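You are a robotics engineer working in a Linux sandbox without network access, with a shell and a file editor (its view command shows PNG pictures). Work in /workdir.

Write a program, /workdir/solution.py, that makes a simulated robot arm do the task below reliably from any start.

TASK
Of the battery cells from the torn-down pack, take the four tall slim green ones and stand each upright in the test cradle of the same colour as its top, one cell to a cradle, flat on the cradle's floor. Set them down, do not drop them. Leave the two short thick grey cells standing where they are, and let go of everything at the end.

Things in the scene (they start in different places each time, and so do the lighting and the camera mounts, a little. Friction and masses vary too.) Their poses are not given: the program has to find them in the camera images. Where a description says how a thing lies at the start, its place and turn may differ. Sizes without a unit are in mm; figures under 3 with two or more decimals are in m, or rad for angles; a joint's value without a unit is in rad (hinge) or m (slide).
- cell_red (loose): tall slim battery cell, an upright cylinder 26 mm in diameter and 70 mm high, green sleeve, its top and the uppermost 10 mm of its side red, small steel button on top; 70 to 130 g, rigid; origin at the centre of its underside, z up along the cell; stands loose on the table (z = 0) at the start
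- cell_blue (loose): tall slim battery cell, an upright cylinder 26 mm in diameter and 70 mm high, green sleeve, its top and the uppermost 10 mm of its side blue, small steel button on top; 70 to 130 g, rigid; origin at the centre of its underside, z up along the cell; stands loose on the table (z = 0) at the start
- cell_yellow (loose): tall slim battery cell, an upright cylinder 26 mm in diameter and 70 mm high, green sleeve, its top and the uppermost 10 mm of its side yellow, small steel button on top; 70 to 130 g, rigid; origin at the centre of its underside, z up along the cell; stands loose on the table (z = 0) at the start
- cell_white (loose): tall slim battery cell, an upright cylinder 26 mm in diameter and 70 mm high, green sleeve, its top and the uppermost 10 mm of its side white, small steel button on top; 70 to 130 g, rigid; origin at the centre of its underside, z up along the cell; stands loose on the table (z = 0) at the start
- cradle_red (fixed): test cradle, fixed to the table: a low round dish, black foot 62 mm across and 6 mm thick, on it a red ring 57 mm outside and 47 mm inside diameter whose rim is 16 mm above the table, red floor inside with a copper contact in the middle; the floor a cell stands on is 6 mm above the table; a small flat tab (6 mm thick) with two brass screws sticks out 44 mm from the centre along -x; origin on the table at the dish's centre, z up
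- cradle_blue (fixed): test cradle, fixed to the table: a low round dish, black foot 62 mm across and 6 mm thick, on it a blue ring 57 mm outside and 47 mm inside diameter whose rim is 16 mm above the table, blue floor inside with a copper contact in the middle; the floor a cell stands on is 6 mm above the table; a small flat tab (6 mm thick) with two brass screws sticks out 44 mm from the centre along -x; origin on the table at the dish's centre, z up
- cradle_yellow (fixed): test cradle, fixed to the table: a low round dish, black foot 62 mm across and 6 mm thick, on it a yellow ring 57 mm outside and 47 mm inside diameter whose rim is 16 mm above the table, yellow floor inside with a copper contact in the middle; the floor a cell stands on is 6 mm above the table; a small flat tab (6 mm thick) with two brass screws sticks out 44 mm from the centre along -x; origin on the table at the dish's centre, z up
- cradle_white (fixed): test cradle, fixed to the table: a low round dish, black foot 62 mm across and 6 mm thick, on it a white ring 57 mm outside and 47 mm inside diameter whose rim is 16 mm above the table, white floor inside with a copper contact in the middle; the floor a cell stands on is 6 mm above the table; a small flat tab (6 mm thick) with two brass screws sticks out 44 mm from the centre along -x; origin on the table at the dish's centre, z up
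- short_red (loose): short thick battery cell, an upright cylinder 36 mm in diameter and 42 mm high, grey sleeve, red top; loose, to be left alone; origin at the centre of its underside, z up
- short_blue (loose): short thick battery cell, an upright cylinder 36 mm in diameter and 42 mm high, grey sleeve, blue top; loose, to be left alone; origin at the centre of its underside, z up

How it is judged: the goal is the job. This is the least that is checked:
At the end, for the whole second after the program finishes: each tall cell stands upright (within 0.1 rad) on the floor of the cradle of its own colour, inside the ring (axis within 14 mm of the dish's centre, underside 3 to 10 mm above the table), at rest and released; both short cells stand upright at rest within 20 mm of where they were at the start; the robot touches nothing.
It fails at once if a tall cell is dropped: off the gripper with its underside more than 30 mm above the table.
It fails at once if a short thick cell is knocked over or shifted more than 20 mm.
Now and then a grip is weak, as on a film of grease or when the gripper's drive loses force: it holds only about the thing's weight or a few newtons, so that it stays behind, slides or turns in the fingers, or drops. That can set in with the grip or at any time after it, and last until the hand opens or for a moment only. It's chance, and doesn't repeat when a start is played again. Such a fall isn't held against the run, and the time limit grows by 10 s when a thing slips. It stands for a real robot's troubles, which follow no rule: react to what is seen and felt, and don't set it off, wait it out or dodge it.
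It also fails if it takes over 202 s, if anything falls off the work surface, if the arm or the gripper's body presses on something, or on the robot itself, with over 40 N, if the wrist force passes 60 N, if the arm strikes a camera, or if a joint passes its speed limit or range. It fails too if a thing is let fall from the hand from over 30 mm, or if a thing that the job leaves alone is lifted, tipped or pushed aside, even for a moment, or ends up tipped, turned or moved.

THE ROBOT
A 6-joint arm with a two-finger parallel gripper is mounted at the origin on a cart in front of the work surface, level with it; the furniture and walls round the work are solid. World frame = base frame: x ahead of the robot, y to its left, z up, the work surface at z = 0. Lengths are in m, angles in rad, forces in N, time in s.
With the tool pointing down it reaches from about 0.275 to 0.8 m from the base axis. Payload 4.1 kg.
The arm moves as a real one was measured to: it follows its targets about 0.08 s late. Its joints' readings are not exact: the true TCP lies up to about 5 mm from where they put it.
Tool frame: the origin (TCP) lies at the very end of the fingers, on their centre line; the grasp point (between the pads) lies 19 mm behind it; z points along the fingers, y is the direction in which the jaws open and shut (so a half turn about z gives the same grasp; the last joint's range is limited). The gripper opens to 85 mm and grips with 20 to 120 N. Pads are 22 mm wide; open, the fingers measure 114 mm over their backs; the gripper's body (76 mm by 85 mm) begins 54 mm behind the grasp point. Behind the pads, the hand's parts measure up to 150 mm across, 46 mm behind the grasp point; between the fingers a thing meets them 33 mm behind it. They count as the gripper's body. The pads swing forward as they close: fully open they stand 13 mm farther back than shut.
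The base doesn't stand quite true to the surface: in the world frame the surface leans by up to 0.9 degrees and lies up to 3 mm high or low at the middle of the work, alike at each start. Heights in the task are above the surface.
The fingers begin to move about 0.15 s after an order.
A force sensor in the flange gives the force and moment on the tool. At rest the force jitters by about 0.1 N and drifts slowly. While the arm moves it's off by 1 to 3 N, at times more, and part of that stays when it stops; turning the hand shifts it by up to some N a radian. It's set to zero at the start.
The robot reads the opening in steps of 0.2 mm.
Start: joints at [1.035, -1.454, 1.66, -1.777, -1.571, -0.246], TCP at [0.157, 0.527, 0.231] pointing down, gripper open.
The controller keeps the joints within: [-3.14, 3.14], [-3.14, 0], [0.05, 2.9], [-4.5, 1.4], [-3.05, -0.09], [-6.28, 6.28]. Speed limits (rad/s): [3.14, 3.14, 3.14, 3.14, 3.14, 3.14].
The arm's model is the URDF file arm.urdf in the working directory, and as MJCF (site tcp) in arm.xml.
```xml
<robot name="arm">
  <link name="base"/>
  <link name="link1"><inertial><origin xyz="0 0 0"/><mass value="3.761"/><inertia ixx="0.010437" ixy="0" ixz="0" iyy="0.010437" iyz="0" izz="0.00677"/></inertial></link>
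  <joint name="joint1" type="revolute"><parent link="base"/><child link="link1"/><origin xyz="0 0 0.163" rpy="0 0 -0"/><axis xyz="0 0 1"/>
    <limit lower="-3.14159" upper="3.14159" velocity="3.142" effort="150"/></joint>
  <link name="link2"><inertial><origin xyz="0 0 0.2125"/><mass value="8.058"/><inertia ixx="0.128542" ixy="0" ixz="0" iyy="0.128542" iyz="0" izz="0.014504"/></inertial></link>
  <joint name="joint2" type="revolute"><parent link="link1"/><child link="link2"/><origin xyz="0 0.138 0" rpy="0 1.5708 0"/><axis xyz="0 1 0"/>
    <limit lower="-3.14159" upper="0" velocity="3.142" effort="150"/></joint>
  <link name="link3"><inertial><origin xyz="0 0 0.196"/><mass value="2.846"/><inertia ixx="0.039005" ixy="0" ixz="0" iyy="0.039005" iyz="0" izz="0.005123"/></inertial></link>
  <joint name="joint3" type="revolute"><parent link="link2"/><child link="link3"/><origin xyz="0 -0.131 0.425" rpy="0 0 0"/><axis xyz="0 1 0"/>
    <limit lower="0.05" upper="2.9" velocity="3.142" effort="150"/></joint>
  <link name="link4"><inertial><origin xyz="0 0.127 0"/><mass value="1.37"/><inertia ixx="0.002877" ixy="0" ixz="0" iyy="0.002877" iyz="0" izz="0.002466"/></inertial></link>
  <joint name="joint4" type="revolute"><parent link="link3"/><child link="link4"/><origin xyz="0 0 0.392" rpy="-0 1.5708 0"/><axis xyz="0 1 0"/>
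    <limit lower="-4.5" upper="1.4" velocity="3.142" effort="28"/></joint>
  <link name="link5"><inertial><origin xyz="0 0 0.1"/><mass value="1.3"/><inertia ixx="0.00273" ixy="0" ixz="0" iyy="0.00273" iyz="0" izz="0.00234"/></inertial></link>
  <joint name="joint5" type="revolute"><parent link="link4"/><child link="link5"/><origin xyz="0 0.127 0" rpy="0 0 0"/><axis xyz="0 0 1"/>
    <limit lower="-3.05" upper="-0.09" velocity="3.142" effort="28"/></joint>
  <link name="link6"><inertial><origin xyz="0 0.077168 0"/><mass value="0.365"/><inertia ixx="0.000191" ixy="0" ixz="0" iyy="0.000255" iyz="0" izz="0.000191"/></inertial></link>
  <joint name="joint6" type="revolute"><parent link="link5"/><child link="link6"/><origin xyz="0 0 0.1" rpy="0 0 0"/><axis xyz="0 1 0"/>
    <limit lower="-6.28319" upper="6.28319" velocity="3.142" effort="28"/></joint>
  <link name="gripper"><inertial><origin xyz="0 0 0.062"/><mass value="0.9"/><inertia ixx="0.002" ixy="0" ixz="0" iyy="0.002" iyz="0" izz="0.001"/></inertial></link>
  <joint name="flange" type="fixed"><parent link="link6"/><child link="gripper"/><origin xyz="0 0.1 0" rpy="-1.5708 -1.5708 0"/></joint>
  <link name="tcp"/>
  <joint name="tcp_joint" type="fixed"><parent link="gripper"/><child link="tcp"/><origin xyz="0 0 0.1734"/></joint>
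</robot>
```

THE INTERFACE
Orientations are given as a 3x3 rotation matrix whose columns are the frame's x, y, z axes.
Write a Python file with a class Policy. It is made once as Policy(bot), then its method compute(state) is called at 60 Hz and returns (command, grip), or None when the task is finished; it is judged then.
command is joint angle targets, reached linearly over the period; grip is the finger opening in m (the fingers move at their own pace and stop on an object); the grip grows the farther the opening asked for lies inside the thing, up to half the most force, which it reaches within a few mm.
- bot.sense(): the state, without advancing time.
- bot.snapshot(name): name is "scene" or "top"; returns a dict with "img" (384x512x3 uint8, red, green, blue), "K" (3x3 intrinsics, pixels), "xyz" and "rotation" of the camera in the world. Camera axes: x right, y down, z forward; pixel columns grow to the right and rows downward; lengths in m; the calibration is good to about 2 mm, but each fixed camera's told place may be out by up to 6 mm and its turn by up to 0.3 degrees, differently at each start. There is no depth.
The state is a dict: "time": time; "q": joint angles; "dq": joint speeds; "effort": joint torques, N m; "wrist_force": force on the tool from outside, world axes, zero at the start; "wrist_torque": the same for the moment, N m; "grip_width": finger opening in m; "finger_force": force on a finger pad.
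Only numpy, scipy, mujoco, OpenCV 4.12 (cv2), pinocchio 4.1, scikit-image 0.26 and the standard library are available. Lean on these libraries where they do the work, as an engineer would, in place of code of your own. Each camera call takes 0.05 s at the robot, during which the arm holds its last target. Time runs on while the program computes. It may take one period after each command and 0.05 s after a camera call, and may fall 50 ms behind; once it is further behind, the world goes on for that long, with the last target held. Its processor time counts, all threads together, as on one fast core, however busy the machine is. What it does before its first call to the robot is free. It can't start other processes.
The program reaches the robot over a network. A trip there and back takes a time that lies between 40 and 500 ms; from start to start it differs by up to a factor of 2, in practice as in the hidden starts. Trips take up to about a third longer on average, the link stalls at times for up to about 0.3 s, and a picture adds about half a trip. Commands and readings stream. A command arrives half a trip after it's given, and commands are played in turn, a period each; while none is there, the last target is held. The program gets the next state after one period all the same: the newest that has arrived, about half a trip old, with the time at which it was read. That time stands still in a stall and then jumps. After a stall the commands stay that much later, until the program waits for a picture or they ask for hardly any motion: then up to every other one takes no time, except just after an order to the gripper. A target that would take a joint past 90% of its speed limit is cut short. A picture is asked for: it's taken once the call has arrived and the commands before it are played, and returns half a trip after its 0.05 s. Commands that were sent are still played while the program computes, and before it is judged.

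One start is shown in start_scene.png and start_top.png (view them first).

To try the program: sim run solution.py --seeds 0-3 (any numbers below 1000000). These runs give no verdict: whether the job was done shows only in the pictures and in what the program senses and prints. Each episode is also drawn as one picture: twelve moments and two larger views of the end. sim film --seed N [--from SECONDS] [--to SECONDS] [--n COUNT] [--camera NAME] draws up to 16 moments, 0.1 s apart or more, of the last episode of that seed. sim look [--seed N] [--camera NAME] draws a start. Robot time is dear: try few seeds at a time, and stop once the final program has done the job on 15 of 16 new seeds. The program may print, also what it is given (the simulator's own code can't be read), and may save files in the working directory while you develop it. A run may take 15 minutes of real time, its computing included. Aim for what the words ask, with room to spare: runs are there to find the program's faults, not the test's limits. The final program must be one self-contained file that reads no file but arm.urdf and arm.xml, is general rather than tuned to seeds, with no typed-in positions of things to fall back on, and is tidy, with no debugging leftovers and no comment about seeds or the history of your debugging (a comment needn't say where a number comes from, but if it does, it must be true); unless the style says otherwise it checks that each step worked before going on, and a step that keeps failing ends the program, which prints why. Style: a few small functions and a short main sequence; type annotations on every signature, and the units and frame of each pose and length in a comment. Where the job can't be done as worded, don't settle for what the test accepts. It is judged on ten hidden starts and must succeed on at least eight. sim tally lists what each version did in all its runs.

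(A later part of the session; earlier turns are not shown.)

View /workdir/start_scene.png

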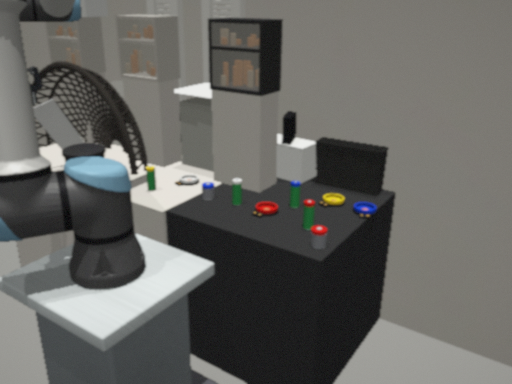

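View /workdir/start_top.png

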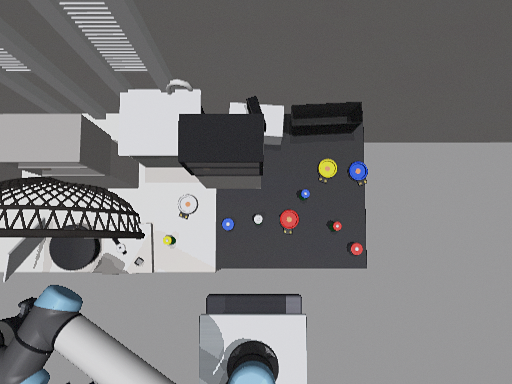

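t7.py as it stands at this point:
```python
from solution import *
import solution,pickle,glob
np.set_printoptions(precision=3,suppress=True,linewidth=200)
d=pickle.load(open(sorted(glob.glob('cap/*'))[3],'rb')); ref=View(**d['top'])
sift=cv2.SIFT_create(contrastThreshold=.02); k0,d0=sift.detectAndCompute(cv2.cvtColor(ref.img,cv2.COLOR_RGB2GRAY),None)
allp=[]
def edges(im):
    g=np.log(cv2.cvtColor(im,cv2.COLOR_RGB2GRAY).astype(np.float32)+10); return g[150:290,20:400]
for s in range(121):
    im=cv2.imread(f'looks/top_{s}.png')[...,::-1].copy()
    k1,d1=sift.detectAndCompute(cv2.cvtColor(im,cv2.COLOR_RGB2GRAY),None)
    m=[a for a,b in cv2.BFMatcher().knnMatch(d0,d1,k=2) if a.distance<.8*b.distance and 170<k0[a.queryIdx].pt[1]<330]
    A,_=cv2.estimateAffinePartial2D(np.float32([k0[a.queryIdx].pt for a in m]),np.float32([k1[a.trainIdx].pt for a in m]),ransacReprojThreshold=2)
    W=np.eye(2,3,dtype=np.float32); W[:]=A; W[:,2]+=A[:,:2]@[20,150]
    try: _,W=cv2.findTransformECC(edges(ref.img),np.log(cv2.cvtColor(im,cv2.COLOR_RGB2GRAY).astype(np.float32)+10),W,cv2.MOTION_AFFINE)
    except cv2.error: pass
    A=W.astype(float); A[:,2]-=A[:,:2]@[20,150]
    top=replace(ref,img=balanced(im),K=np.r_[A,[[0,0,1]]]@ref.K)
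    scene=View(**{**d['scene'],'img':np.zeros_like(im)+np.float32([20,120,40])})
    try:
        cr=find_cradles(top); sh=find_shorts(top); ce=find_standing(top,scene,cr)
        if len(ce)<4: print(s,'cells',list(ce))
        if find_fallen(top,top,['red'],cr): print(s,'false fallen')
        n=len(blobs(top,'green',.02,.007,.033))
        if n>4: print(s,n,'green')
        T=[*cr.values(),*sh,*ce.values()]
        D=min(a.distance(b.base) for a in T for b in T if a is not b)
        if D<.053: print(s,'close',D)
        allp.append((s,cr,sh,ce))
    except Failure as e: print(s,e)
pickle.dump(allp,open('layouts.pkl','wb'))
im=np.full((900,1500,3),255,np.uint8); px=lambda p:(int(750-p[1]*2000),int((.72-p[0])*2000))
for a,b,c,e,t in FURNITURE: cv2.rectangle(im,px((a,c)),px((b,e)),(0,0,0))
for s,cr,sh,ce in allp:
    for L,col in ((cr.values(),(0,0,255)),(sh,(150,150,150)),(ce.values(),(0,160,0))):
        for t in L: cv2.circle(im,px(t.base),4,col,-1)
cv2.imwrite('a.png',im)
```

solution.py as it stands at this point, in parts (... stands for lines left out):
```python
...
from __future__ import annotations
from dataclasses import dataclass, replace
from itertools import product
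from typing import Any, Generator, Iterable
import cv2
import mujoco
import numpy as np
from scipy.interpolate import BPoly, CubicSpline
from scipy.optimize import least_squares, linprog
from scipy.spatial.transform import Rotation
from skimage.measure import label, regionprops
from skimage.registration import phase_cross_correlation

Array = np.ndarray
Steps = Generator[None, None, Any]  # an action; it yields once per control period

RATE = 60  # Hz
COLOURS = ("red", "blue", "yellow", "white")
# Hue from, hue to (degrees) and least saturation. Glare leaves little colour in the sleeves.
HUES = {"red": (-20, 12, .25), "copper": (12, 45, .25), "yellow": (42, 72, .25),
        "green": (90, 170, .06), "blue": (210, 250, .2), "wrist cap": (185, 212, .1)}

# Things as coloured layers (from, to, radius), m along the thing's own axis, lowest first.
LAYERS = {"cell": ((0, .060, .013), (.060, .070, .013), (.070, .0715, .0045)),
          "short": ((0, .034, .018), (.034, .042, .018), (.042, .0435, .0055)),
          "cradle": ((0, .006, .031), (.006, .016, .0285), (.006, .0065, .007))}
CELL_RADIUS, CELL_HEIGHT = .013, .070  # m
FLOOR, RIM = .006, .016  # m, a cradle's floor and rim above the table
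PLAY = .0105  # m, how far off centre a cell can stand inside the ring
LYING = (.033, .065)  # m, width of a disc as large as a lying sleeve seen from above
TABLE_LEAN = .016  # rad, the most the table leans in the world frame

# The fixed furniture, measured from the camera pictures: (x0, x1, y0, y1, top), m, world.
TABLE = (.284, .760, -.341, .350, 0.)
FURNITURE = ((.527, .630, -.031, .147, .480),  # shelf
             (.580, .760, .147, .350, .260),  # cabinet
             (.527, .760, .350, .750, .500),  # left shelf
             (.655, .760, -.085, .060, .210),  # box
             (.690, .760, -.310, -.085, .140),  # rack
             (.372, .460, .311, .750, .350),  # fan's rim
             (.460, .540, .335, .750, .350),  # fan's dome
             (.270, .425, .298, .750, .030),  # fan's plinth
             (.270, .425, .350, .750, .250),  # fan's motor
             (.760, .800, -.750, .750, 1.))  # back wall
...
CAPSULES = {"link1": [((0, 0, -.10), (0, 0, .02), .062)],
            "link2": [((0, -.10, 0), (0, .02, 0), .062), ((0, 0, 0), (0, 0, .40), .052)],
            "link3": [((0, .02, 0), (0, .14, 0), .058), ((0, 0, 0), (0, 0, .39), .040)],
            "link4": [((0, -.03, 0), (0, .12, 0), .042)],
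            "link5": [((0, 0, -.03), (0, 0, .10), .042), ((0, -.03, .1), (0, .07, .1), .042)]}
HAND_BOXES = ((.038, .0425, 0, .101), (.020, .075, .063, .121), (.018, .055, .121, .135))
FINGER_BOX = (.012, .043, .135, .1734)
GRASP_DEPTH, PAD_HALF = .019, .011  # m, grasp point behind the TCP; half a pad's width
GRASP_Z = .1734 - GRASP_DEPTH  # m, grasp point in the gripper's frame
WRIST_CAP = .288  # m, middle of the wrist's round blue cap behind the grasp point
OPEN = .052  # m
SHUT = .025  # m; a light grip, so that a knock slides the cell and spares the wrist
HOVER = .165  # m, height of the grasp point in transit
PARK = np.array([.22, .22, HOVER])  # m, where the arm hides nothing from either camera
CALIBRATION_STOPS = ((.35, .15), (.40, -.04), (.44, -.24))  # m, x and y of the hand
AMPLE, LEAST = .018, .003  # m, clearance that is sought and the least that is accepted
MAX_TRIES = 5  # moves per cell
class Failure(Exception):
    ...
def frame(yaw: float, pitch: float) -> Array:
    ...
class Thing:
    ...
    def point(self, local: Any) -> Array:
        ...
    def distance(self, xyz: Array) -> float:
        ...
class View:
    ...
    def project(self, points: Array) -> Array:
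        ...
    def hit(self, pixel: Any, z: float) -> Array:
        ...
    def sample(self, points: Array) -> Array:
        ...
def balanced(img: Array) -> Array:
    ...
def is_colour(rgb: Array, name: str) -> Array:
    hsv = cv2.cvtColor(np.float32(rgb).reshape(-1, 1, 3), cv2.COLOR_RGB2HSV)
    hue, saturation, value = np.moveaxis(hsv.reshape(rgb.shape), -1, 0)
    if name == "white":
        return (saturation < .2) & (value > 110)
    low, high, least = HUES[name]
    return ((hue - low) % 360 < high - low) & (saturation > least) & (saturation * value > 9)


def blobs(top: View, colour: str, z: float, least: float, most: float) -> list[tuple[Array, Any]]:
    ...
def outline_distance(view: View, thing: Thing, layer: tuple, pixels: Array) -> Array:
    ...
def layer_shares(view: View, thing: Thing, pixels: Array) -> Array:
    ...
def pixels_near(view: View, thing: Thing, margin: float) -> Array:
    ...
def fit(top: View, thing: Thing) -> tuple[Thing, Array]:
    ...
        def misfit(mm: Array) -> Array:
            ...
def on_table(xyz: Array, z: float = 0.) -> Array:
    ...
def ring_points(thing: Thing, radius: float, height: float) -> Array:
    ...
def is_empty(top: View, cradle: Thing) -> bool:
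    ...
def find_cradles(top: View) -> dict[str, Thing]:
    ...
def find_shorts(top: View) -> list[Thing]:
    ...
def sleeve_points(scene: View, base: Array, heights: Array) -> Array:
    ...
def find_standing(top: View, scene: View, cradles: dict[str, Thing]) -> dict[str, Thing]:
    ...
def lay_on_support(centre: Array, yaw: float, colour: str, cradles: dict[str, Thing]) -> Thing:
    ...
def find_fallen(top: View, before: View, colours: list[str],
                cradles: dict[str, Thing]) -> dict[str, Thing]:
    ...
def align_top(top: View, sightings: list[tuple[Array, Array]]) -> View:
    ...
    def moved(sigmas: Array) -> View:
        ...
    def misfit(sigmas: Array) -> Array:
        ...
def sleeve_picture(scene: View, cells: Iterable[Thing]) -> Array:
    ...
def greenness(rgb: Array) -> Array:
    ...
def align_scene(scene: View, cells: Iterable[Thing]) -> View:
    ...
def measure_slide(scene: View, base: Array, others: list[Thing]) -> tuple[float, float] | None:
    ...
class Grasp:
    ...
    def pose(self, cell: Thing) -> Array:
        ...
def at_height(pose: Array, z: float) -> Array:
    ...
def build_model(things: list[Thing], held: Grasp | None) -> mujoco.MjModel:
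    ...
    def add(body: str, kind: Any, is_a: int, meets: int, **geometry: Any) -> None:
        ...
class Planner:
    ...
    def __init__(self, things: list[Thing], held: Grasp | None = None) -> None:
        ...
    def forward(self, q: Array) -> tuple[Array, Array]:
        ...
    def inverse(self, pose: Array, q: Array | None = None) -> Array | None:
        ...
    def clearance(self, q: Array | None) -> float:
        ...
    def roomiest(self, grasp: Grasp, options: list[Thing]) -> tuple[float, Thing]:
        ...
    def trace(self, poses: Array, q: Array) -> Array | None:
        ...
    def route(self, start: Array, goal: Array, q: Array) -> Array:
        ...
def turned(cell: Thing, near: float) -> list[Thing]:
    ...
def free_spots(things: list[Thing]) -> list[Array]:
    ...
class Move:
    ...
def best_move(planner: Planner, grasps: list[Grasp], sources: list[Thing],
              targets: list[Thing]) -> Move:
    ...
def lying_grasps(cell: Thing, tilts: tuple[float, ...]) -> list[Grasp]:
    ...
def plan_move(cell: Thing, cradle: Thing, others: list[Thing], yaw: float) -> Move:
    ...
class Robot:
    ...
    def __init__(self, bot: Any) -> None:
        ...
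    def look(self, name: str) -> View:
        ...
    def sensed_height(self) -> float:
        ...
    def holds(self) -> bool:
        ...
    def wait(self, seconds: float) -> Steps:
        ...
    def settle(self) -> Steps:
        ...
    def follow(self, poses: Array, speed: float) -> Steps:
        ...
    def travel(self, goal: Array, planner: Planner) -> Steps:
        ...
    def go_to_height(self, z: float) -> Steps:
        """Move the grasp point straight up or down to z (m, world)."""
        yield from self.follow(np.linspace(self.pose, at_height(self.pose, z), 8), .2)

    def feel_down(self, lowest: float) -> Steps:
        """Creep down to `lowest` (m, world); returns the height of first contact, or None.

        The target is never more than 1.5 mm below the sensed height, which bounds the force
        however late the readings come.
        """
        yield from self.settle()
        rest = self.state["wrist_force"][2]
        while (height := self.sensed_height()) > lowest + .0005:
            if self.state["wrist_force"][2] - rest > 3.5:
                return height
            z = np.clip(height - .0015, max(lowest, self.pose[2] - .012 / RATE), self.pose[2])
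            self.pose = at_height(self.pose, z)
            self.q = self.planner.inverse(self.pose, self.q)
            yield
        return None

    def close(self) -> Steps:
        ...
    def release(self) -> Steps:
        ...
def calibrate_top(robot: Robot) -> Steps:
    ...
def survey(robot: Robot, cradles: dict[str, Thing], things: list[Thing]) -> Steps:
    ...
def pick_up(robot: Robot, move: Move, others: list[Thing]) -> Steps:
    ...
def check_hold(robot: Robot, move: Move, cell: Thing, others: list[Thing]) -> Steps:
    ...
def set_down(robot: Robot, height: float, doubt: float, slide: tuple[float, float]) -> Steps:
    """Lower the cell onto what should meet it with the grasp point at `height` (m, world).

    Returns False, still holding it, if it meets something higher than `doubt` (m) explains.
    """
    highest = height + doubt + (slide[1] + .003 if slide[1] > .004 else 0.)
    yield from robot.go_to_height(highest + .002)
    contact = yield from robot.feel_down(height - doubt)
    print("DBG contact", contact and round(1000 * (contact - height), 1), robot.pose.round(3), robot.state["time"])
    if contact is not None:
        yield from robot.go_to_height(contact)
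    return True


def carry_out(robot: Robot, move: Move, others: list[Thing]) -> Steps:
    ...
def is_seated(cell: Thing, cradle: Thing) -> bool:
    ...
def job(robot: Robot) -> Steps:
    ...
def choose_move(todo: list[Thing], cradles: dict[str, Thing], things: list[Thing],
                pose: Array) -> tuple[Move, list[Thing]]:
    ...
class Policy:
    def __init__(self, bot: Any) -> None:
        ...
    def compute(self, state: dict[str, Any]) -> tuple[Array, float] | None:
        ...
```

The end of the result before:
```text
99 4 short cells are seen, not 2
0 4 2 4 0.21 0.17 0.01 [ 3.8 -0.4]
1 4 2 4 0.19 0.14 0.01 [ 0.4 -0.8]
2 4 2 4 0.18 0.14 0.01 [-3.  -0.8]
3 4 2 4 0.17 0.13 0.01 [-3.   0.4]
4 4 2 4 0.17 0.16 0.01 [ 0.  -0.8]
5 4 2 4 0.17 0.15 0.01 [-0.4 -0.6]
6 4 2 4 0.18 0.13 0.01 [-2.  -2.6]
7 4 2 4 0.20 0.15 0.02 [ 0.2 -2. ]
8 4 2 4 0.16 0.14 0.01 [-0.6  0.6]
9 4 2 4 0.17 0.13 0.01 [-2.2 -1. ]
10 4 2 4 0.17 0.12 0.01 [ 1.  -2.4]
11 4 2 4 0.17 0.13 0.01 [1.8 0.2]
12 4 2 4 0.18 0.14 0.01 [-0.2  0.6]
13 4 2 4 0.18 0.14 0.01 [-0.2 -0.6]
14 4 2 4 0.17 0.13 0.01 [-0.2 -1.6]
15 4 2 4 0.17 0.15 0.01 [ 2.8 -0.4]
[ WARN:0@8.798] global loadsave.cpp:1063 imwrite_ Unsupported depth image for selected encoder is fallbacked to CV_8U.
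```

```bash
cd /workdir; python - <<'E'
import cv2,numpy as np
from solution import *
im=cv2.imread('looks/top_99.png'); b=balanced(im[...,::-1]); print((im[...,::-1]/b)[200,200])
m=np.stack([is_colour(b,c)*255 for c in('blue','green','red')],-1).astype(np.uint8)
cv2.imwrite('m.png',cv2.resize(np.hstack([im[85:285,110:380],m[85:285,110:380]]),None,fx=3,fy=3,interpolation=0))
E
sim run solution.py --seeds 0-3
```

View /workdir/m.png

```text
[1.0417582 1.0088495 0.9494505]
seed 0: ran (82.64 s, 0.95 s of it while the program computed)
  peaks (forces smoothed over 0.04 s; joint_speed as a share of its limit): {'wrist_N': 26.49, 'joint_speed': 0.49}
  printed:
    DBG move yellow [ 0.378 -0.252  0.   ] 0.0 [ 0.486 -0.309  0.006] Grasp(lean=0.0, offset=0.0, height=0.052) 0.018
    DBG hold (0.0, 0.03900000000000005) 21.10976815223694 0.0255 12.0
    DBG hold (0.002000000000000012, 0.002000000000000012) 21.108855307102203 0.0255 13.5167
    DBG contact 0.1 [ 0.486 -0.309  0.057  0.     0.   ] 17.725
    DBG move blue [0.414 0.259 0.   ] 0.0 [ 0.436 -0.149  0.006] Grasp(lean=-0.2, offset=0.0, height=0.052) 0.018
    DBG hold (-0.005999999999999995, -0.005999999999999995) 21.224513053894043 0.0255 29.625
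    DBG hold (-0.003999999999999993, -0.003999999999999993) 21.218391358852386 0.0255 32.2083
    DBG contact -2.4 [ 0.436 -0.149  0.054  1.571 -0.2  ] 38.7083
    DBG move white [ 0.425 -0.075  0.   ] 0.0 [ 0.629 -0.155  0.006] Grasp(lean=-0.2, offset=0.0, height=0.052) 0.018
    DBG hold (-0.0019999999999999914, -0.0019999999999999914) 21.235435903072357 0.0255 50.3333
    DBG hold (0.0010000000000000113, 0.0010000000000000113) 21.227846145629883 0.0255 52.575
    DBG contact 0.3 [ 0.629 -0.155  0.057  0.262 -0.2  ] 57.3917
    DBG move red [ 0.533 -0.164  0.   ] 0.0 [ 0.615 -0.251  0.006] Grasp(lean=0.0, offset=0.0, height=0.052) 0.018
    DBG hold (-0.0009999999999999905, -0.0009999999999999905) 21.104322373867035 0.0255 69.0083
    DBG hold (0.0010000000000000113, 0.0010000000000000113) 21.09885334968567 0.0255 70.6667
    DBG contact -0.1 [ 0.615 -0.251  0.056  0.524  0.   ] 75.025
    All four cells stand in their cradles; mm off centre: {'white': 2.3, 'red': 1.9, 'yellow': 1.3, 'blue': 1.6}
seed 1: ran (76.35 s, 0.86 s of it while the program computed)
  peaks (forces smoothed over 0.04 s; joint_speed as a share of its limit): {'wrist_N': 17.94, 'joint_speed': 0.45}
  printed:
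    DBG move blue [ 0.437 -0.307  0.   ] 0.0 [ 0.489 -0.233  0.006] Grasp(lean=0.0, offset=0.0, height=0.052) 0.018
    DBG hold (-0.0009999999999999905, -0.0009999999999999905) 21.107777059078217 0.0255 12.1917
    DBG hold (-0.0009999999999999905, -0.0009999999999999905) 21.114413738250732 0.0255 13.575
    DBG contact 0.4 [ 0.489 -0.233  0.057  0.     0.   ] 17.525
    DBG move yellow [0.444 0.024 0.   ] 0.0 [ 0.487 -0.064  0.006] Grasp(lean=-0.2, offset=0.0, height=0.052) 0.018
    DBG hold (-0.004999999999999994, -0.004999999999999994) 21.22374415397644 0.0255 28.15
    DBG hold (-0.003999999999999993, -0.003999999999999993) 21.23217076063156 0.0255 29.6667
    DBG contact -0.4 [ 0.487 -0.064  0.056  0.262 -0.2  ] 33.9833
    DBG move red [ 0.431 -0.161  0.   ] 0.0 [ 0.628 -0.16   0.006] Grasp(lean=-0.2, offset=0.0, height=0.052) 0.018
    DBG hold (-0.0029999999999999923, -0.0029999999999999923) 21.229926645755768 0.0255 44.8083
    DBG hold (-0.0009999999999999905, -0.0009999999999999905) 21.23144119977951 0.0255 46.5167
    DBG contact 0.6 [ 0.628 -0.16   0.057  0.262 -0.2  ] 50.9167
    DBG move white [ 0.369 -0.286  0.   ] 0.0 [ 0.573 -0.311  0.006] Grasp(lean=0.0, offset=0.0, height=0.052) 0.018
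    DBG hold (-0.009999999999999998, 0.03900000000000005) 21.097404062747955 0.0255 62.65
    DBG hold (1.0408340855860843e-17, 1.0408340855860843e-17) 21.09562575817108 0.0255 64.3917
    DBG contact 0.4 [ 0.573 -0.311  0.057  0.     0.   ] 68.8333
    All four cells stand in their cradles; mm off centre: {'red': 1.1, 'white': 1.0, 'blue': 0.6, 'yellow': 0.2}
seed 2: ran (76.89 s, 0.57 s of it while the program computed)
  peaks (forces smoothed over 0.04 s; joint_speed as a share of its limit): {'wrist_N': 25.33, 'joint_speed': 0.48}
  printed:
    DBG move blue [ 0.389 -0.289  0.   ] 0.0 [ 0.42  -0.051  0.006] Grasp(lean=0.0, offset=0.0, height=0.052) 0.018
    DBG hold (0.0, 0.03200000000000004) 21.112283170223236 0.0255 11.9417
    DBG hold (-0.0029999999999999923, -0.0029999999999999923) 21.11718624830246 0.0255 13.775
    DBG contact 1.0 [ 0.42  -0.051  0.058 -0.262  0.   ] 18.4917
    DBG move red [ 0.463 -0.118  0.   ] 0.0 [0.448 0.053 0.006] Grasp(lean=0.0, offset=0.0, height=0.052) 0.018
    DBG hold (-0.0029999999999999923, -0.0029999999999999923) 21.13845705986023 0.0255 29.0833
    DBG hold (-0.003999999999999993, -0.003999999999999993) 21.14571064710617 0.0255 30.6333
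    DBG contact 0.9 [ 0.448  0.053  0.058 -0.262  0.   ] 35.125
    DBG move yellow [ 0.551 -0.204  0.   ] 0.0 [ 0.397 -0.194  0.006] Grasp(lean=0.0, offset=0.0, height=0.052) 0.018
    DBG hold (-0.0009999999999999905, -0.0009999999999999905) 21.130021512508392 0.0255 46.2333
    DBG hold (-0.0029999999999999923, -0.0029999999999999923) 21.139847338199615 0.0255 47.8167
    DBG contact -0.3 [ 0.397 -0.194  0.056  1.309  0.   ] 52.2417
    DBG move white [ 0.584 -0.272  0.   ] 0.0 [ 0.5   -0.256  0.006] Grasp(lean=0.0, offset=0.0, height=0.052) 0.018
    DBG hold (1.0408340855860843e-17, 1.0408340855860843e-17) 21.118240356445312 0.0255 64.3083
    DBG hold (-0.0009999999999999905, -0.0009999999999999905) 21.118319928646088 0.0255 65.7167
    DBG contact -0.1 [ 0.5   -0.256  0.056  0.     0.   ] 69.8667
    All four cells stand in their cradles; mm off centre: {'white': 1.6, 'yellow': 0.4, 'red': 1.2, 'blue': 0.9}
seed 3: ran (62.38 s, 0.71 s of it while the program computed)
  peaks (forces smoothed over 0.04 s; joint_speed as a share of its limit): {'wrist_N': 20.53, 'joint_speed': 0.42}
  printed:
    DBG move blue [ 0.485 -0.189  0.   ] 0.0 [ 0.439 -0.287  0.006] Grasp(lean=0.0, offset=0.0, height=0.052) 0.018
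    DBG hold (-0.0019999999999999914, -0.0019999999999999914) 21.105165481567383 0.0255 10.4417
    DBG hold (-0.0019999999999999914, -0.0019999999999999914) 21.11177086830139 0.0255 11.6
    DBG contact -0.4 [ 0.439 -0.287  0.056 -0.262  0.   ] 14.6833
    DBG move yellow [ 0.482 -0.026  0.   ] 0.0 [0.386 0.24  0.006] Grasp(lean=-0.2, offset=0.0, height=0.052) 0.018
    DBG hold (-0.0019999999999999914, -0.0019999999999999914) 21.217584908008575 0.0255 24.3
    DBG hold (-0.0019999999999999914, -0.0019999999999999914) 21.223894357681274 0.0255 25.9833
    DBG contact 1.7 [ 0.386  0.24   0.058  0.785 -0.2  ] 29.2417
    DBG move red [ 0.443 -0.145  0.   ] 0.0 [0.448 0.07  0.006] Grasp(lean=0.0, offset=0.0, height=0.052) 0.018
    DBG hold (-0.0029999999999999923, -0.0029999999999999923) 21.100412607192993 0.0255 38.1417
    DBG hold (-0.0019999999999999914, -0.0019999999999999914) 21.107385456562042 0.0255 39.6167
    DBG contact 1.2 [0.448 0.07  0.058 0.    0.   ] 42.7583
    DBG move white [ 0.553 -0.213  0.   ] 0.0 [ 0.569 -0.286  0.006] Grasp(lean=0.0, offset=0.0, height=0.052) 0.018
    DBG hold (1.0408340855860843e-17, 1.0408340855860843e-17) 21.106483340263367 0.0255 52.0333
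    DBG hold (1.0408340855860843e-17, 1.0408340855860843e-17) 21.111400723457336 0.0255 53.0667
    DBG contact -0.1 [ 0.569 -0.286  0.056 -0.524  0.   ] 55.9333
    All four cells stand in their cradles; mm off centre: {'white': 2.1, 'blue': 2.1, 'red': 1.5, 'yellow': 0.9}
seed 0 drawn, picture: /workdir/pics/film_25_0.png
seed 1 drawn, picture: /workdir/pics/film_25_1.png
seed 2 drawn, picture: /workdir/pics/film_25_2.png
seed 3 drawn, picture: /workdir/pics/film_25_3.png
4 run
<stdin>:3: RuntimeWarning: invalid value encountered in divide
```

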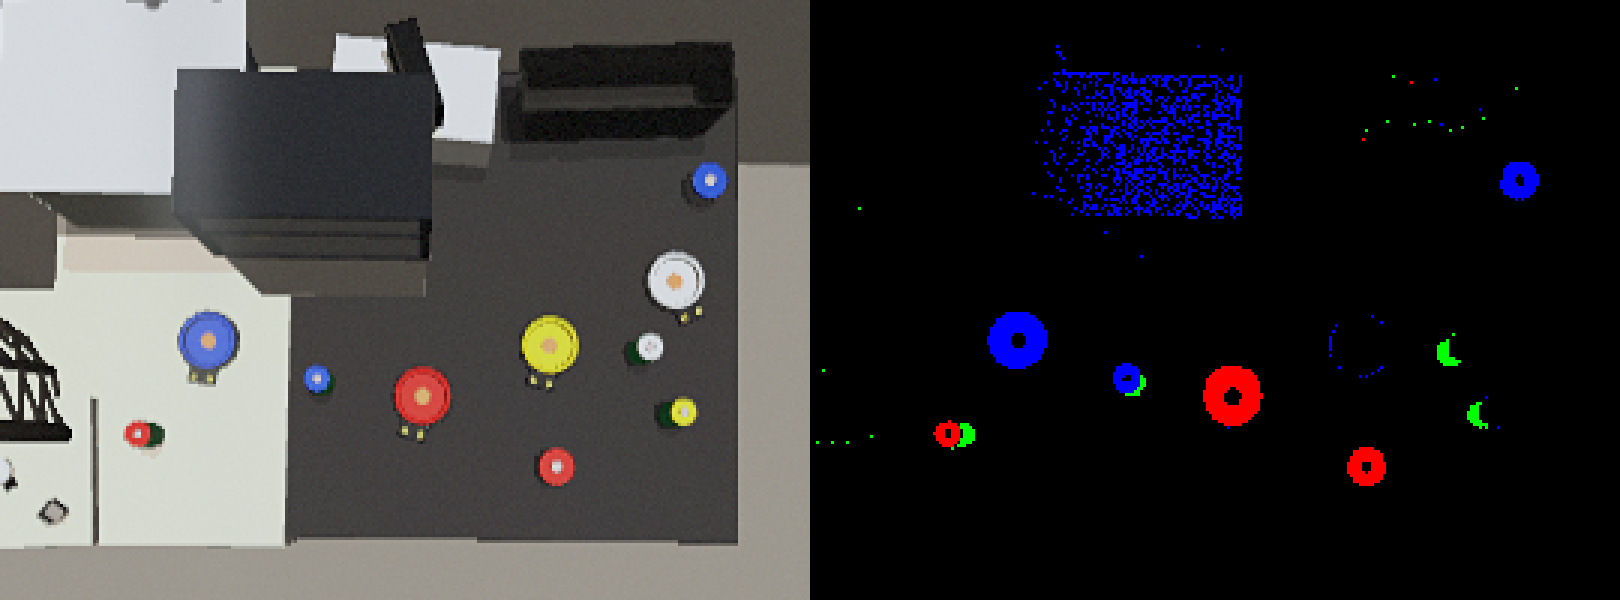

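View /workdir/pics/film_25_3.png

```bash
cd /workdir; python - <<'E'
s=open('solution.py').read()
a=s.index("# Hue from"); b=s.index("\n# Things as")
s=s[:a]+'''# Hue from, hue to (degrees) and least chroma (of 255). Glare leaves the sleeves very pale.
HUES = {"red": (-20, 12, 35), "copper": (12, 45, 30), "yellow": (42, 72, 35),
        "green": (90, 170, 9), "blue": (210, 250, 35), "wrist cap": (185, 212, 18)}
'''+s[b:]
s=s.replace("(saturation > least) & (saturation * value > 9)","(saturation * value > least) & (saturation > .06)")
s=s.replace("TABLE_LEAN = .016  # rad, the most the table leans in the world frame","TABLE_LEAN = .010  # rad, allowance for the table's lean in the world frame")
s=s.replace("height - .0015","height - .0012").replace("than 1.5 mm below","than 1.2 mm below")
s=s.replace('''    """Lower the cell onto what should meet it with the grasp point at `height` (m, world).

    Returns False, still holding it, if it meets something higher than `doubt` (m) explains.
    """''','''    """Lower the cell until it is felt to land, which should be at `height` +- `doubt`.

    `height` is the grasp point's (m, world); `slide` is from check_hold. A weak grip yields
    without a felt contact, but the cell has landed by the end of the range all the same.
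    """''').replace('''        yield from robot.go_to_height(contact)
    return True
''','''        yield from robot.go_to_height(contact)
''')
open('solution.py','w').write(s)
E
OMP_NUM_THREADS=1 python t7.py
cat > t9.py <<'E'
from solution import *
import pickle,time,collections
np.set_printoptions(precision=3,suppress=True,linewidth=200)
rng=np.random.default_rng(0); L=pickle.load(open('layouts.pkl','rb')); res=collections.Counter(); T=[]
for it,cr,sh,ce in L:
    if it==108:
        print([ (k,c.base,cr[k].base) for k,c in ce.items()],[s.base for s in sh])
for it,cr,sh,ce in L+L:
    ce=dict(ce); fx=[*cr.values(),*sh]; c=COLOURS[rng.integers(4)]
    while True:
        p=ce[c].base+rng.uniform()*(cr[c].base-ce[c].base)+np.r_[rng.normal(0,.05,2),0]
        cell=lay_on_support(p,rng.uniform(-np.pi,np.pi),c,cr); ax=cell.point([(0,0,z) for z in np.linspace(0,.07,8)])
        if not(.31<p[0]<.68 and -.32<p[1]<.28): continue
        if any(np.hypot(ax[:,0]-np.clip(ax[:,0],a,b),ax[:,1]-np.clip(ax[:,1],cc,d)).min()<.013 for a,b,cc,d,t in FURNITURE): continue
        if any(min(t.distance(a) for a in ax)<.031 for t in [*sh,*[v for k,v in ce.items() if k!=c]]): continue
        break
    ce[c]=cell; park=np.r_[PARK,0,0]; q=Planner([]).inverse(park); n=0
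    try:
      while todo:=[x for k,x in ce.items() if not is_seated(x,cr[k])]:
        t=time.process_time(); m,oth=choose_move(todo,cr,[*fx,*ce.values()],park); T.append(time.process_time()-t); g=[]
        a=at_height(m.grasp.pose(m.source),HOVER); b=at_height(m.grasp.pose(m.target),HOVER)
        for s,e,Q in((park,a,Planner(oth+[m.source])),(a,b,Planner(oth,m.grasp)),(b,park,Planner(oth))):
            r=Q.route(s,e,q); path=Q.trace(r,q); g.append(min(map(Q.clearance,path))); q=path[-1]
            if abs(q-Q.inverse(e)).max()>.01: print('branch',q,Q.inverse(e))
        ce[m.source.colour]=m.target if m.target.pitch else replace(m.target,yaw=0.); n+=1
        if n>8: raise Failure('loop')
      res[n]+=1
    except Failure as e: res['fail']+=1; print(it,str(e)[:60],p,'yaw %.2f pitch %.2f'%(cell.yaw,cell.pitch),cell.base,len(todo))
print(res,np.percentile(T,[50,90,100]))
E
OMP_NUM_THREADS=1 python t9.py
```

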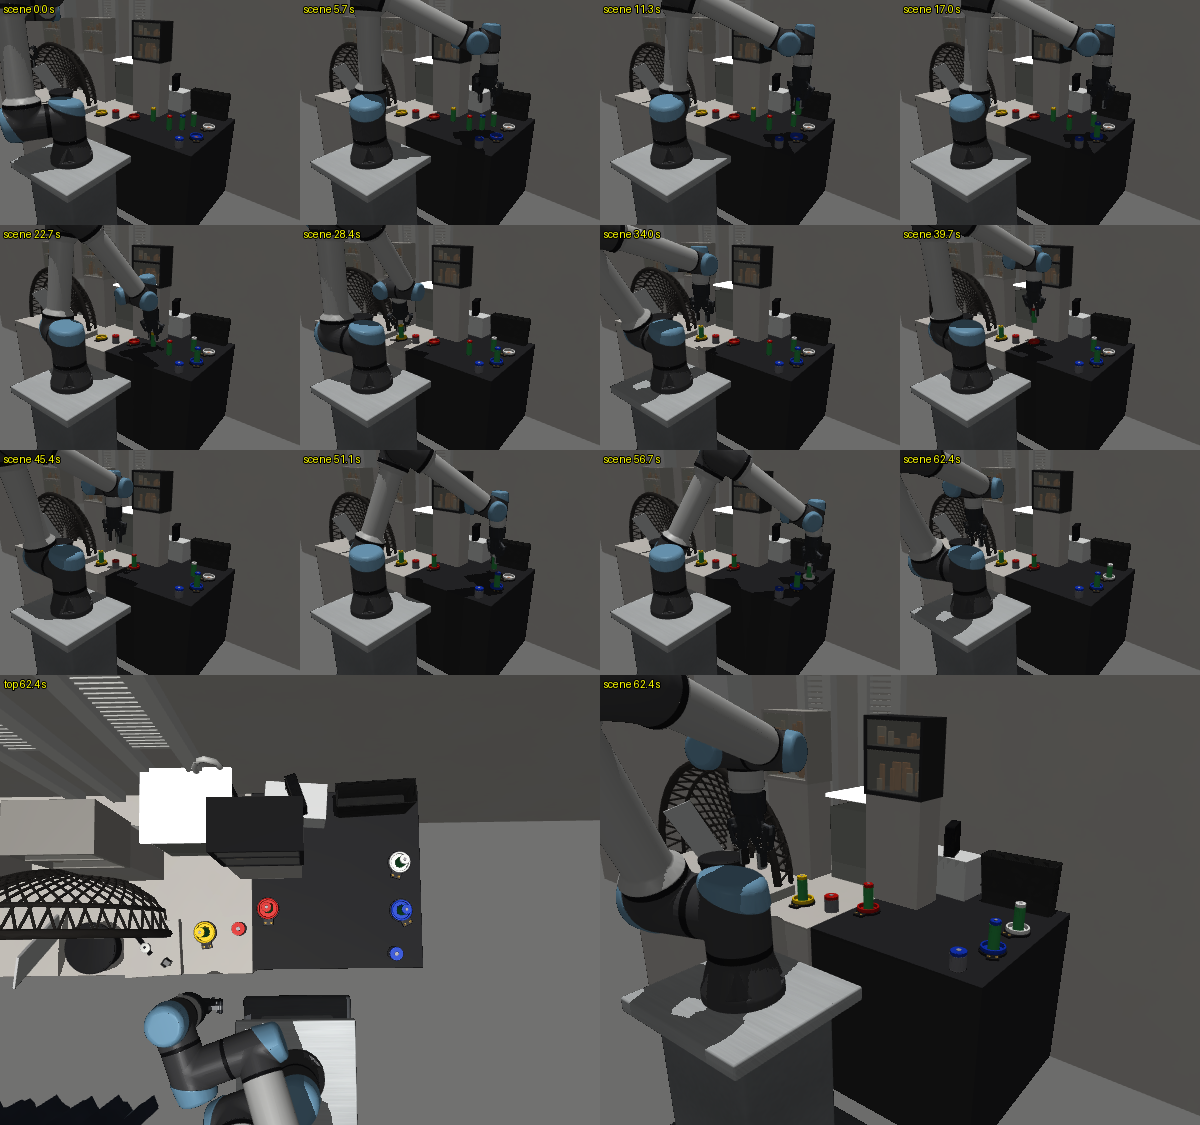

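```text
[('red', array([ 0.523, -0.155,  0.   ]), array([ 0.635, -0.246,  0.   ])), ('blue', array([0.403, 0.261, 0.   ]), array([ 0.411, -0.125,  0.   ])), ('yellow', array([ 0.656, -0.161,  0.   ]), array([ 0.444, -0.002,  0.   ])), ('white', array([0.409, 0.208, 0.   ]), array([ 0.479, -0.306,  0.   ]))] [array([ 0.344, -0.278,  0.   ]), array([ 0.482, -0.078,  0.   ])]
2 there is no room for the hand to move any cell that is left [ 0.406 -0.224  0.   ] yaw 0.26 pitch 1.57 [ 0.372 -0.233  0.028] 1
4 there is no room for the hand to move any cell that is left [ 0.538 -0.072  0.   ] yaw 3.12 pitch 1.57 [ 0.573 -0.073  0.013] 1
5 there is no room for the hand to move any cell that is left [ 0.441 -0.002  0.   ] yaw 1.18 pitch 1.57 [ 0.428 -0.034  0.029] 1
6 there is no room for the hand to move any cell that is left [0.472 0.045 0.   ] yaw -1.19 pitch 1.57 [0.46  0.077 0.013] 1
8 there is no room for the hand to move any cell that is left [ 0.381 -0.204  0.   ] yaw 2.37 pitch 1.57 [ 0.406 -0.228  0.029] 1
11 there is no room for the hand to move any cell that is left [ 0.489 -0.198  0.   ] yaw 1.08 pitch 1.57 [ 0.473 -0.229  0.013] 1
12 loop [ 0.443 -0.312  0.   ] yaw 0.81 pitch 1.57 [ 0.419 -0.337  0.013] 4
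15 there is no room for the hand to move any cell that is left [0.431 0.235 0.   ] yaw 2.87 pitch 1.57 [0.465 0.226 0.013] 1
19 there is no room for the hand to move any cell that is left [ 0.448 -0.111  0.   ] yaw -3.04 pitch 1.63 [ 0.482 -0.108  0.031] 2
20 there is no room for the hand to move any cell that is left [ 0.534 -0.185  0.   ] yaw 2.93 pitch 1.81 [ 0.568 -0.192  0.029] 1
21 there is no room for the hand to move any cell that is left [ 0.506 -0.061  0.   ] yaw 2.44 pitch 1.57 [ 0.533 -0.084  0.027] 2
22 there is no room for the hand to move any cell that is left [0.46  0.075 0.   ] yaw 0.34 pitch 1.57 [0.427 0.063 0.013] 1
24 there is no room for the hand to move any cell that is left [ 0.597 -0.084  0.   ] yaw -0.59 pitch 1.57 [ 0.568 -0.065  0.013] 1
25 there is no room for the hand to move any cell that is left [0.482 0.041 0.   ] yaw -0.53 pitch 1.99 [0.455 0.057 0.042] 1
27 there is no room for the hand to move any cell that is left [ 0.582 -0.292  0.   ] yaw -0.44 pitch 1.57 [ 0.551 -0.277  0.029] 1
29 there is no room for the hand to move any cell that is left [ 0.547 -0.233  0.   ] yaw -0.98 pitch 1.57 [ 0.527 -0.204  0.013] 1
32 there is no room for the hand to move any cell that is left [0.47  0.032 0.   ] yaw 0.15 pitch 1.57 [0.435 0.027 0.013] 1
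34 there is no room for the hand to move any cell that is left [0.483 0.001 0.   ] yaw -0.70 pitch 1.81 [0.457 0.023 0.029] 1
35 there is no room for the hand to move any cell that is left [ 0.461 -0.095  0.   ] yaw -0.66 pitch 1.57 [ 0.433 -0.074  0.029] 2
39 there is no room for the hand to move any cell that is left [ 0.601 -0.318  0.   ] yaw 2.10 pitch 1.57 [ 0.619 -0.348  0.029] 1
40 there is no room for the hand to move any cell that is left [ 0.578 -0.098  0.   ] yaw -0.09 pitch 1.57 [ 0.543 -0.094  0.013] 1
42 there is no room for the hand to move any cell that is left [ 0.409 -0.103  0.   ] yaw -1.73 pitch 1.84 [ 0.414 -0.069  0.031] 1
43 there is no room for the hand to move any cell that is left [ 0.468 -0.016  0.   ] yaw 2.98 pitch 1.57 [ 0.502 -0.022  0.013] 1
44 there is no room for the hand to move any cell that is left [ 0.506 -0.179  0.   ] yaw -0.15 pitch 1.57 [ 0.472 -0.174  0.013] 1
46 there is no room for the hand to move any cell that is left [ 0.407 -0.046  0.   ] yaw 0.52 pitch 1.57 [ 0.376 -0.064  0.029] 2
48 there is no room for the hand to move any cell that is left [0.417 0.248 0.   ] yaw 0.40 pitch 1.57 [0.384 0.235 0.013] 1
54 there is no room for the hand to move any cell that is left [ 0.411 -0.045  0.   ] yaw 1.36 pitch 1.57 [ 0.403 -0.079  0.013] 1
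56 there is no room for the hand to move any cell that is left [ 0.492 -0.053  0.   ] yaw -3.03 pitch 1.35 [ 0.526 -0.049  0.013] 3
60 there is no room for the hand to move any cell that is left [ 0.534 -0.242  0.   ] yaw -3.11 pitch 1.57 [ 0.569 -0.241  0.013] 1
64 there is no room for the hand to move any cell that is left [0.491 0.153 0.   ] yaw -1.72 pitch 1.57 [0.496 0.188 0.013] 2
65 there is no room for the hand to move any cell that is left [0.424 0.153 0.   ] yaw 0.23 pitch 1.57 [0.39  0.146 0.029] 2
67 there is no room for the hand to move any cell that is left [ 0.532 -0.285  0.   ] yaw 0.20 pitch 1.13 [ 0.501 -0.291  0.014] 1
69 there is no room for the hand to move any cell that is left [ 0.627 -0.142  0.   ] yaw 2.16 pitch 1.57 [ 0.647 -0.171  0.013] 1
71 there is no room for the hand to move any cell that is left [ 0.518 -0.103  0.   ] yaw 2.50 pitch 1.57 [ 0.546 -0.124  0.013] 1
73 there is no room for the hand to move any cell that is left [ 0.528 -0.117  0.   ] yaw 0.47 pitch 1.57 [ 0.497 -0.133  0.013] 1
76 there is no room for the hand to move any cell that is left [ 0.425 -0.153  0.   ] yaw 1.76 pitch 1.57 [ 0.431 -0.187  0.029] 2
77 there is no room for the hand to move any cell that is left [ 0.619 -0.226  0.   ] yaw 0.59 pitch 1.57 [ 0.59  -0.246  0.029] 1
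78 there is no room for the hand to move any cell that is left [ 0.381 -0.272  0.   ] yaw 2.28 pitch 1.57 [ 0.403 -0.298  0.013] 1
81 there is no room for the hand to move any cell that is left [ 0.431 -0.138  0.   ] yaw -0.52 pitch 1.57 [ 0.401 -0.12   0.013] 1
82 there is no room for the hand to move any cell that is left [ 0.605 -0.071  0.   ] yaw 0.56 pitch 1.57 [ 0.575 -0.089  0.013] 1
84 there is no room for the hand to move any cell that is left [0.418 0.022 0.   ] yaw 0.99 pitch 1.57 [ 0.399 -0.007  0.013] 1
86 there is no room for the hand to move any cell that is left [ 0.492 -0.205  0.   ] yaw -2.98 pitch 1.57 [ 0.526 -0.199  0.013] 1
87 there is no room for the hand to move any cell that is left [ 0.627 -0.113  0.   ] yaw -1.15 pitch 1.57 [ 0.613 -0.081  0.013] 1
92 there is no room for the hand to move any cell that is left [0.402 0.157 0.   ] yaw -0.26 pitch 1.57 [0.368 0.166 0.029] 2
93 there is no room for the hand to move any cell that is left [0.437 0.172 0.   ] yaw -2.97 pitch 1.57 [0.472 0.178 0.027] 1
94 there is no room for the hand to move any cell that is left [ 0.374 -0.202  0.   ] yaw -1.06 pitch 1.57 [ 0.356 -0.171  0.013] 2
98 there is no room for the hand to move any cell that is left [0.452 0.114 0.   ] yaw 3.03 pitch 1.57 [0.487 0.11  0.013] 1
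100 there is no room for the hand to move any cell that is left [ 0.45  -0.218  0.   ] yaw -0.21 pitch 1.57 [ 0.416 -0.211  0.013] 1
102 there is no room for the hand to move any cell that is left [ 0.505 -0.12   0.   ] yaw 0.73 pitch 1.57 [ 0.479 -0.143  0.013] 2
104 there is no room for the hand to move any cell that is left [ 0.575 -0.16   0.   ] yaw -1.99 pitch 1.57 [ 0.589 -0.128  0.013] 1
107 there is no room for the hand to move any cell that is left [0.491 0.097 0.   ] yaw 1.71 pitch 1.57 [0.496 0.062 0.013] 1
108 there is no room for the hand to move any cell that is left [ 0.396 -0.139  0.   ] yaw -0.19 pitch 1.57 [ 0.361 -0.132  0.029] 2
110 there is no room for the hand to move any cell that is left [ 0.459 -0.297  0.   ] yaw 1.98 pitch 1.57 [ 0.473 -0.33   0.013] 1
112 there is no room for the hand to move any cell that is left [0.521 0.169 0.   ] yaw -2.44 pitch 1.42 [0.547 0.191 0.013] 1
113 there is no room for the hand to move any cell that is left [ 0.442 -0.14   0.   ] yaw 2.70 pitch 1.86 [ 0.472 -0.155  0.033] 2
0 there is no room for the hand to move any cell that is left [ 0.637 -0.106  0.   ] yaw 2.48 pitch 1.77 [ 0.665 -0.127  0.027] 1
2 there is no room for the hand to move any cell that is left [ 0.434 -0.069  0.   ] yaw -2.85 pitch 1.57 [ 0.467 -0.059  0.029] 2
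5 there is no room for the hand to move any cell that is left [ 0.484 -0.008  0.   ] yaw 2.43 pitch 1.59 [ 0.511 -0.031  0.029] 2
9 there is no room for the hand to move any cell that is left [0.4   0.149 0.   ] yaw 0.11 pitch 1.57 [0.365 0.145 0.013] 1
10 there is no room for the hand to move any cell that is left [0.522 0.186 0.   ] yaw 0.03 pitch 1.83 [0.488 0.185 0.031] 1
13 there is no room for the hand to move any cell that is left [0.48  0.107 0.   ] yaw -0.71 pitch 1.57 [0.453 0.13  0.013] 1
14 there is no room for the hand to move any cell that is left [ 0.6   -0.092  0.   ] yaw -1.01 pitch 1.57 [ 0.582 -0.063  0.013] 1
15 there is no room for the hand to move any cell that is left [ 0.496 -0.187  0.   ] yaw 1.97 pitch 1.28 [ 0.509 -0.217  0.013] 2
16 there is no room for the hand to move any cell that is left [0.461 0.058 0.   ] yaw -1.30 pitch 1.22 [0.452 0.09  0.013] 1
17 there is no room for the hand to move any cell that is left [ 0.466 -0.159  0.   ] yaw -2.64 pitch 1.57 [ 0.496 -0.142  0.029] 1
21 there is no room for the hand to move any cell that is left [ 0.51  -0.165  0.   ] yaw 0.89 pitch 1.57 [ 0.488 -0.192  0.013] 1
22 there is no room for the hand to move any cell that is left [ 0.532 -0.234  0.   ] yaw 2.76 pitch 1.57 [ 0.564 -0.247  0.013] 1
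23 there is no room for the hand to move any cell that is left [ 0.539 -0.289  0.   ] yaw 1.33 pitch 1.57 [ 0.531 -0.323  0.013] 1
24 there is no room for the hand to move any cell that is left [0.392 0.046 0.   ] yaw 1.16 pitch 1.57 [0.378 0.014 0.013] 1
25 there is no room for the hand to move any cell that is left [ 0.608 -0.169  0.   ] yaw -2.47 pitch 1.57 [ 0.635 -0.147  0.013] 1
28 there is no room for the hand to move any cell that is left [0.429 0.129 0.   ] yaw -2.83 pitch 1.57 [0.463 0.139 0.013] 1
29 there is no room for the hand to move any cell that is left [0.381 0.195 0.   ] yaw -1.99 pitch 1.57 [0.395 0.227 0.013] 1
31 there is no room for the hand to move any cell that is left [0.474 0.076 0.   ] yaw -2.70 pitch 1.57 [0.505 0.091 0.013] 1
34 there is no room for the hand to move any cell that is left [ 0.345 -0.224  0.   ] yaw -1.53 pitch 1.32 [ 0.343 -0.191  0.013] 1
35 there is no room for the hand to move any cell that is left [0.477 0.139 0.   ] yaw -1.61 pitch 1.57 [0.479 0.174 0.013] 1
37 there is no room for the hand to move any cell that is left [ 0.574 -0.197  0.   ] yaw 2.70 pitch 1.31 [ 0.605 -0.212  0.013] 1
38 there is no room for the hand to move any cell that is left [ 0.348 -0.29   0.   ] yaw -0.27 pitch 1.57 [ 0.314 -0.28   0.027] 1
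41 there is no room for the hand to move any cell that is left [ 0.521 -0.152  0.   ] yaw 2.04 pitch 1.29 [ 0.536 -0.182  0.019] 2
42 there is no room for the hand to move any cell that is left [ 0.431 -0.29   0.   ] yaw 1.61 pitch 1.57 [ 0.433 -0.325  0.013] 1
43 there is no room for the hand to move any cell that is left [0.473 0.123 0.   ] yaw -1.51 pitch 1.81 [0.471 0.157 0.029] 2
44 there is no room for the hand to move any cell that is left [ 0.519 -0.148  0.   ] yaw -2.22 pitch 1.57 [ 0.54  -0.12   0.013] 1
48 there is no room for the hand to move any cell that is left [ 0.498 -0.014  0.   ] yaw 2.09 pitch 1.29 [ 0.514 -0.043  0.019] 1
50 there is no room for the hand to move any cell that is left [ 0.478 -0.003  0.   ] yaw -3.04 pitch 1.57 [0.513 0.001 0.029] 1
53 no clear way to [0.22  0.22  0.165 0.    0.   ] [ 0.388 -0.041  0.   ] yaw -2.18 pitch 1.87 [ 0.407 -0.014  0.033] 4
56 there is no room for the hand to move any cell that is left [0.479 0.214 0.   ] yaw 0.19 pitch 1.57 [0.444 0.208 0.013] 1
60 there is no room for the hand to move any cell that is left [0.415 0.219 0.   ] yaw 0.90 pitch 1.31 [0.394 0.192 0.013] 2
62 there is no room for the hand to move any cell that is left [ 0.387 -0.054  0.   ] yaw 0.40 pitch 1.57 [ 0.355 -0.068  0.013] 1
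63 there is no room for the hand to move any cell that is left [ 0.458 -0.071  0.   ] yaw -1.45 pitch 1.57 [ 0.454 -0.036  0.013] 2
64 there is no room for the hand to move any cell that is left [0.36  0.185 0.   ] yaw -1.79 pitch 1.57 [0.368 0.22  0.023] 1
67 there is no room for the hand to move any cell that is left [ 0.455 -0.219  0.   ] yaw 1.78 pitch 1.57 [ 0.463 -0.254  0.013] 1
69 there is no room for the hand to move any cell that is left [0.372 0.09  0.   ] yaw 0.53 pitch 1.57 [0.342 0.072 0.013] 1
73 there is no room for the hand to move any cell that is left [ 0.481 -0.214  0.   ] yaw 1.97 pitch 1.93 [ 0.494 -0.244  0.038] 2
74 there is no room for the hand to move any cell that is left [ 0.533 -0.213  0.   ] yaw -1.19 pitch 1.57 [ 0.52  -0.18   0.029] 1
76 there is no room for the hand to move any cell that is left [ 0.607 -0.071  0.   ] yaw -0.20 pitch 1.57 [ 0.573 -0.064  0.013] 2
78 there is no room for the hand to move any cell that is left [ 0.534 -0.207  0.   ] yaw -0.78 pitch 1.57 [ 0.509 -0.183  0.013] 2
80 there is no room for the hand to move any cell that is left [ 0.486 -0.047  0.   ] yaw -1.05 pitch 1.57 [ 0.468 -0.016  0.013] 1
84 there is no room for the hand to move any cell that is left [ 0.626 -0.181  0.   ] yaw 1.97 pitch 1.57 [ 0.64  -0.214  0.013] 2
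85 there is no room for the hand to move any cell that is left [ 0.387 -0.2    0.   ] yaw 3.10 pitch 1.57 [ 0.422 -0.202  0.013] 1
88 there is no room for the hand to move any cell that is left [0.489 0.031 0.   ] yaw 1.63 pitch 1.57 [ 0.491 -0.004  0.029] 1
90 there is no room for the hand to move any cell that is left [ 0.503 -0.104  0.   ] yaw 2.28 pitch 1.57 [ 0.526 -0.13   0.013] 1
91 there is no room for the hand to move any cell that is left [ 0.529 -0.067  0.   ] yaw 2.63 pitch 1.57 [ 0.56  -0.085  0.013] 1
92 there is no room for the hand to move any cell that is left [ 0.472 -0.098  0.   ] yaw -1.10 pitch 1.76 [ 0.457 -0.067  0.033] 2
93 there is no room for the hand to move any cell that is left [ 0.486 -0.185  0.   ] yaw 1.63 pitch 1.57 [ 0.488 -0.219  0.013] 1
95 there is no room for the hand to move any cell that is left [ 0.572 -0.267  0.   ] yaw -0.57 pitch 1.31 [ 0.544 -0.248  0.013] 1
97 there is no room for the hand to move any cell that is left [0.486 0.188 0.   ] yaw -2.10 pitch 1.57 [0.504 0.218 0.029] 2
100 there is no room for the hand to move any cell that is left [ 0.577 -0.129  0.   ] yaw -2.61 pitch 1.57 [ 0.608 -0.111  0.013] 1
102 there is no room for the hand to move any cell that is left [ 0.596 -0.083  0.   ] yaw 1.67 pitch 1.57 [ 0.599 -0.118  0.013] 1
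103 there is no room for the hand to move any cell that is left [0.438 0.227 0.   ] yaw -2.81 pitch 1.57 [0.471 0.239 0.013] 1
110 there is no room for the hand to move any cell that is left [ 0.562 -0.247  0.   ] yaw -1.96 pitch 1.87 [ 0.574 -0.216  0.033] 1
113 there is no room for the hand to move any cell that is left [ 0.401 -0.101  0.   ] yaw 3.02 pitch 1.57 [ 0.435 -0.105  0.013] 1
115 there is no room for the hand to move any cell that is left [0.45  0.086 0.   ] yaw -0.67 pitch 1.57 [0.422 0.108 0.013] 1
116 there is no room for the hand to move any cell that is left [0.51  0.188 0.   ] yaw -0.31 pitch 1.57 [0.477 0.199 0.029] 1
Counter({'fail': 112, 5: 75, 6: 55}) [0.02  0.065 0.256]
```

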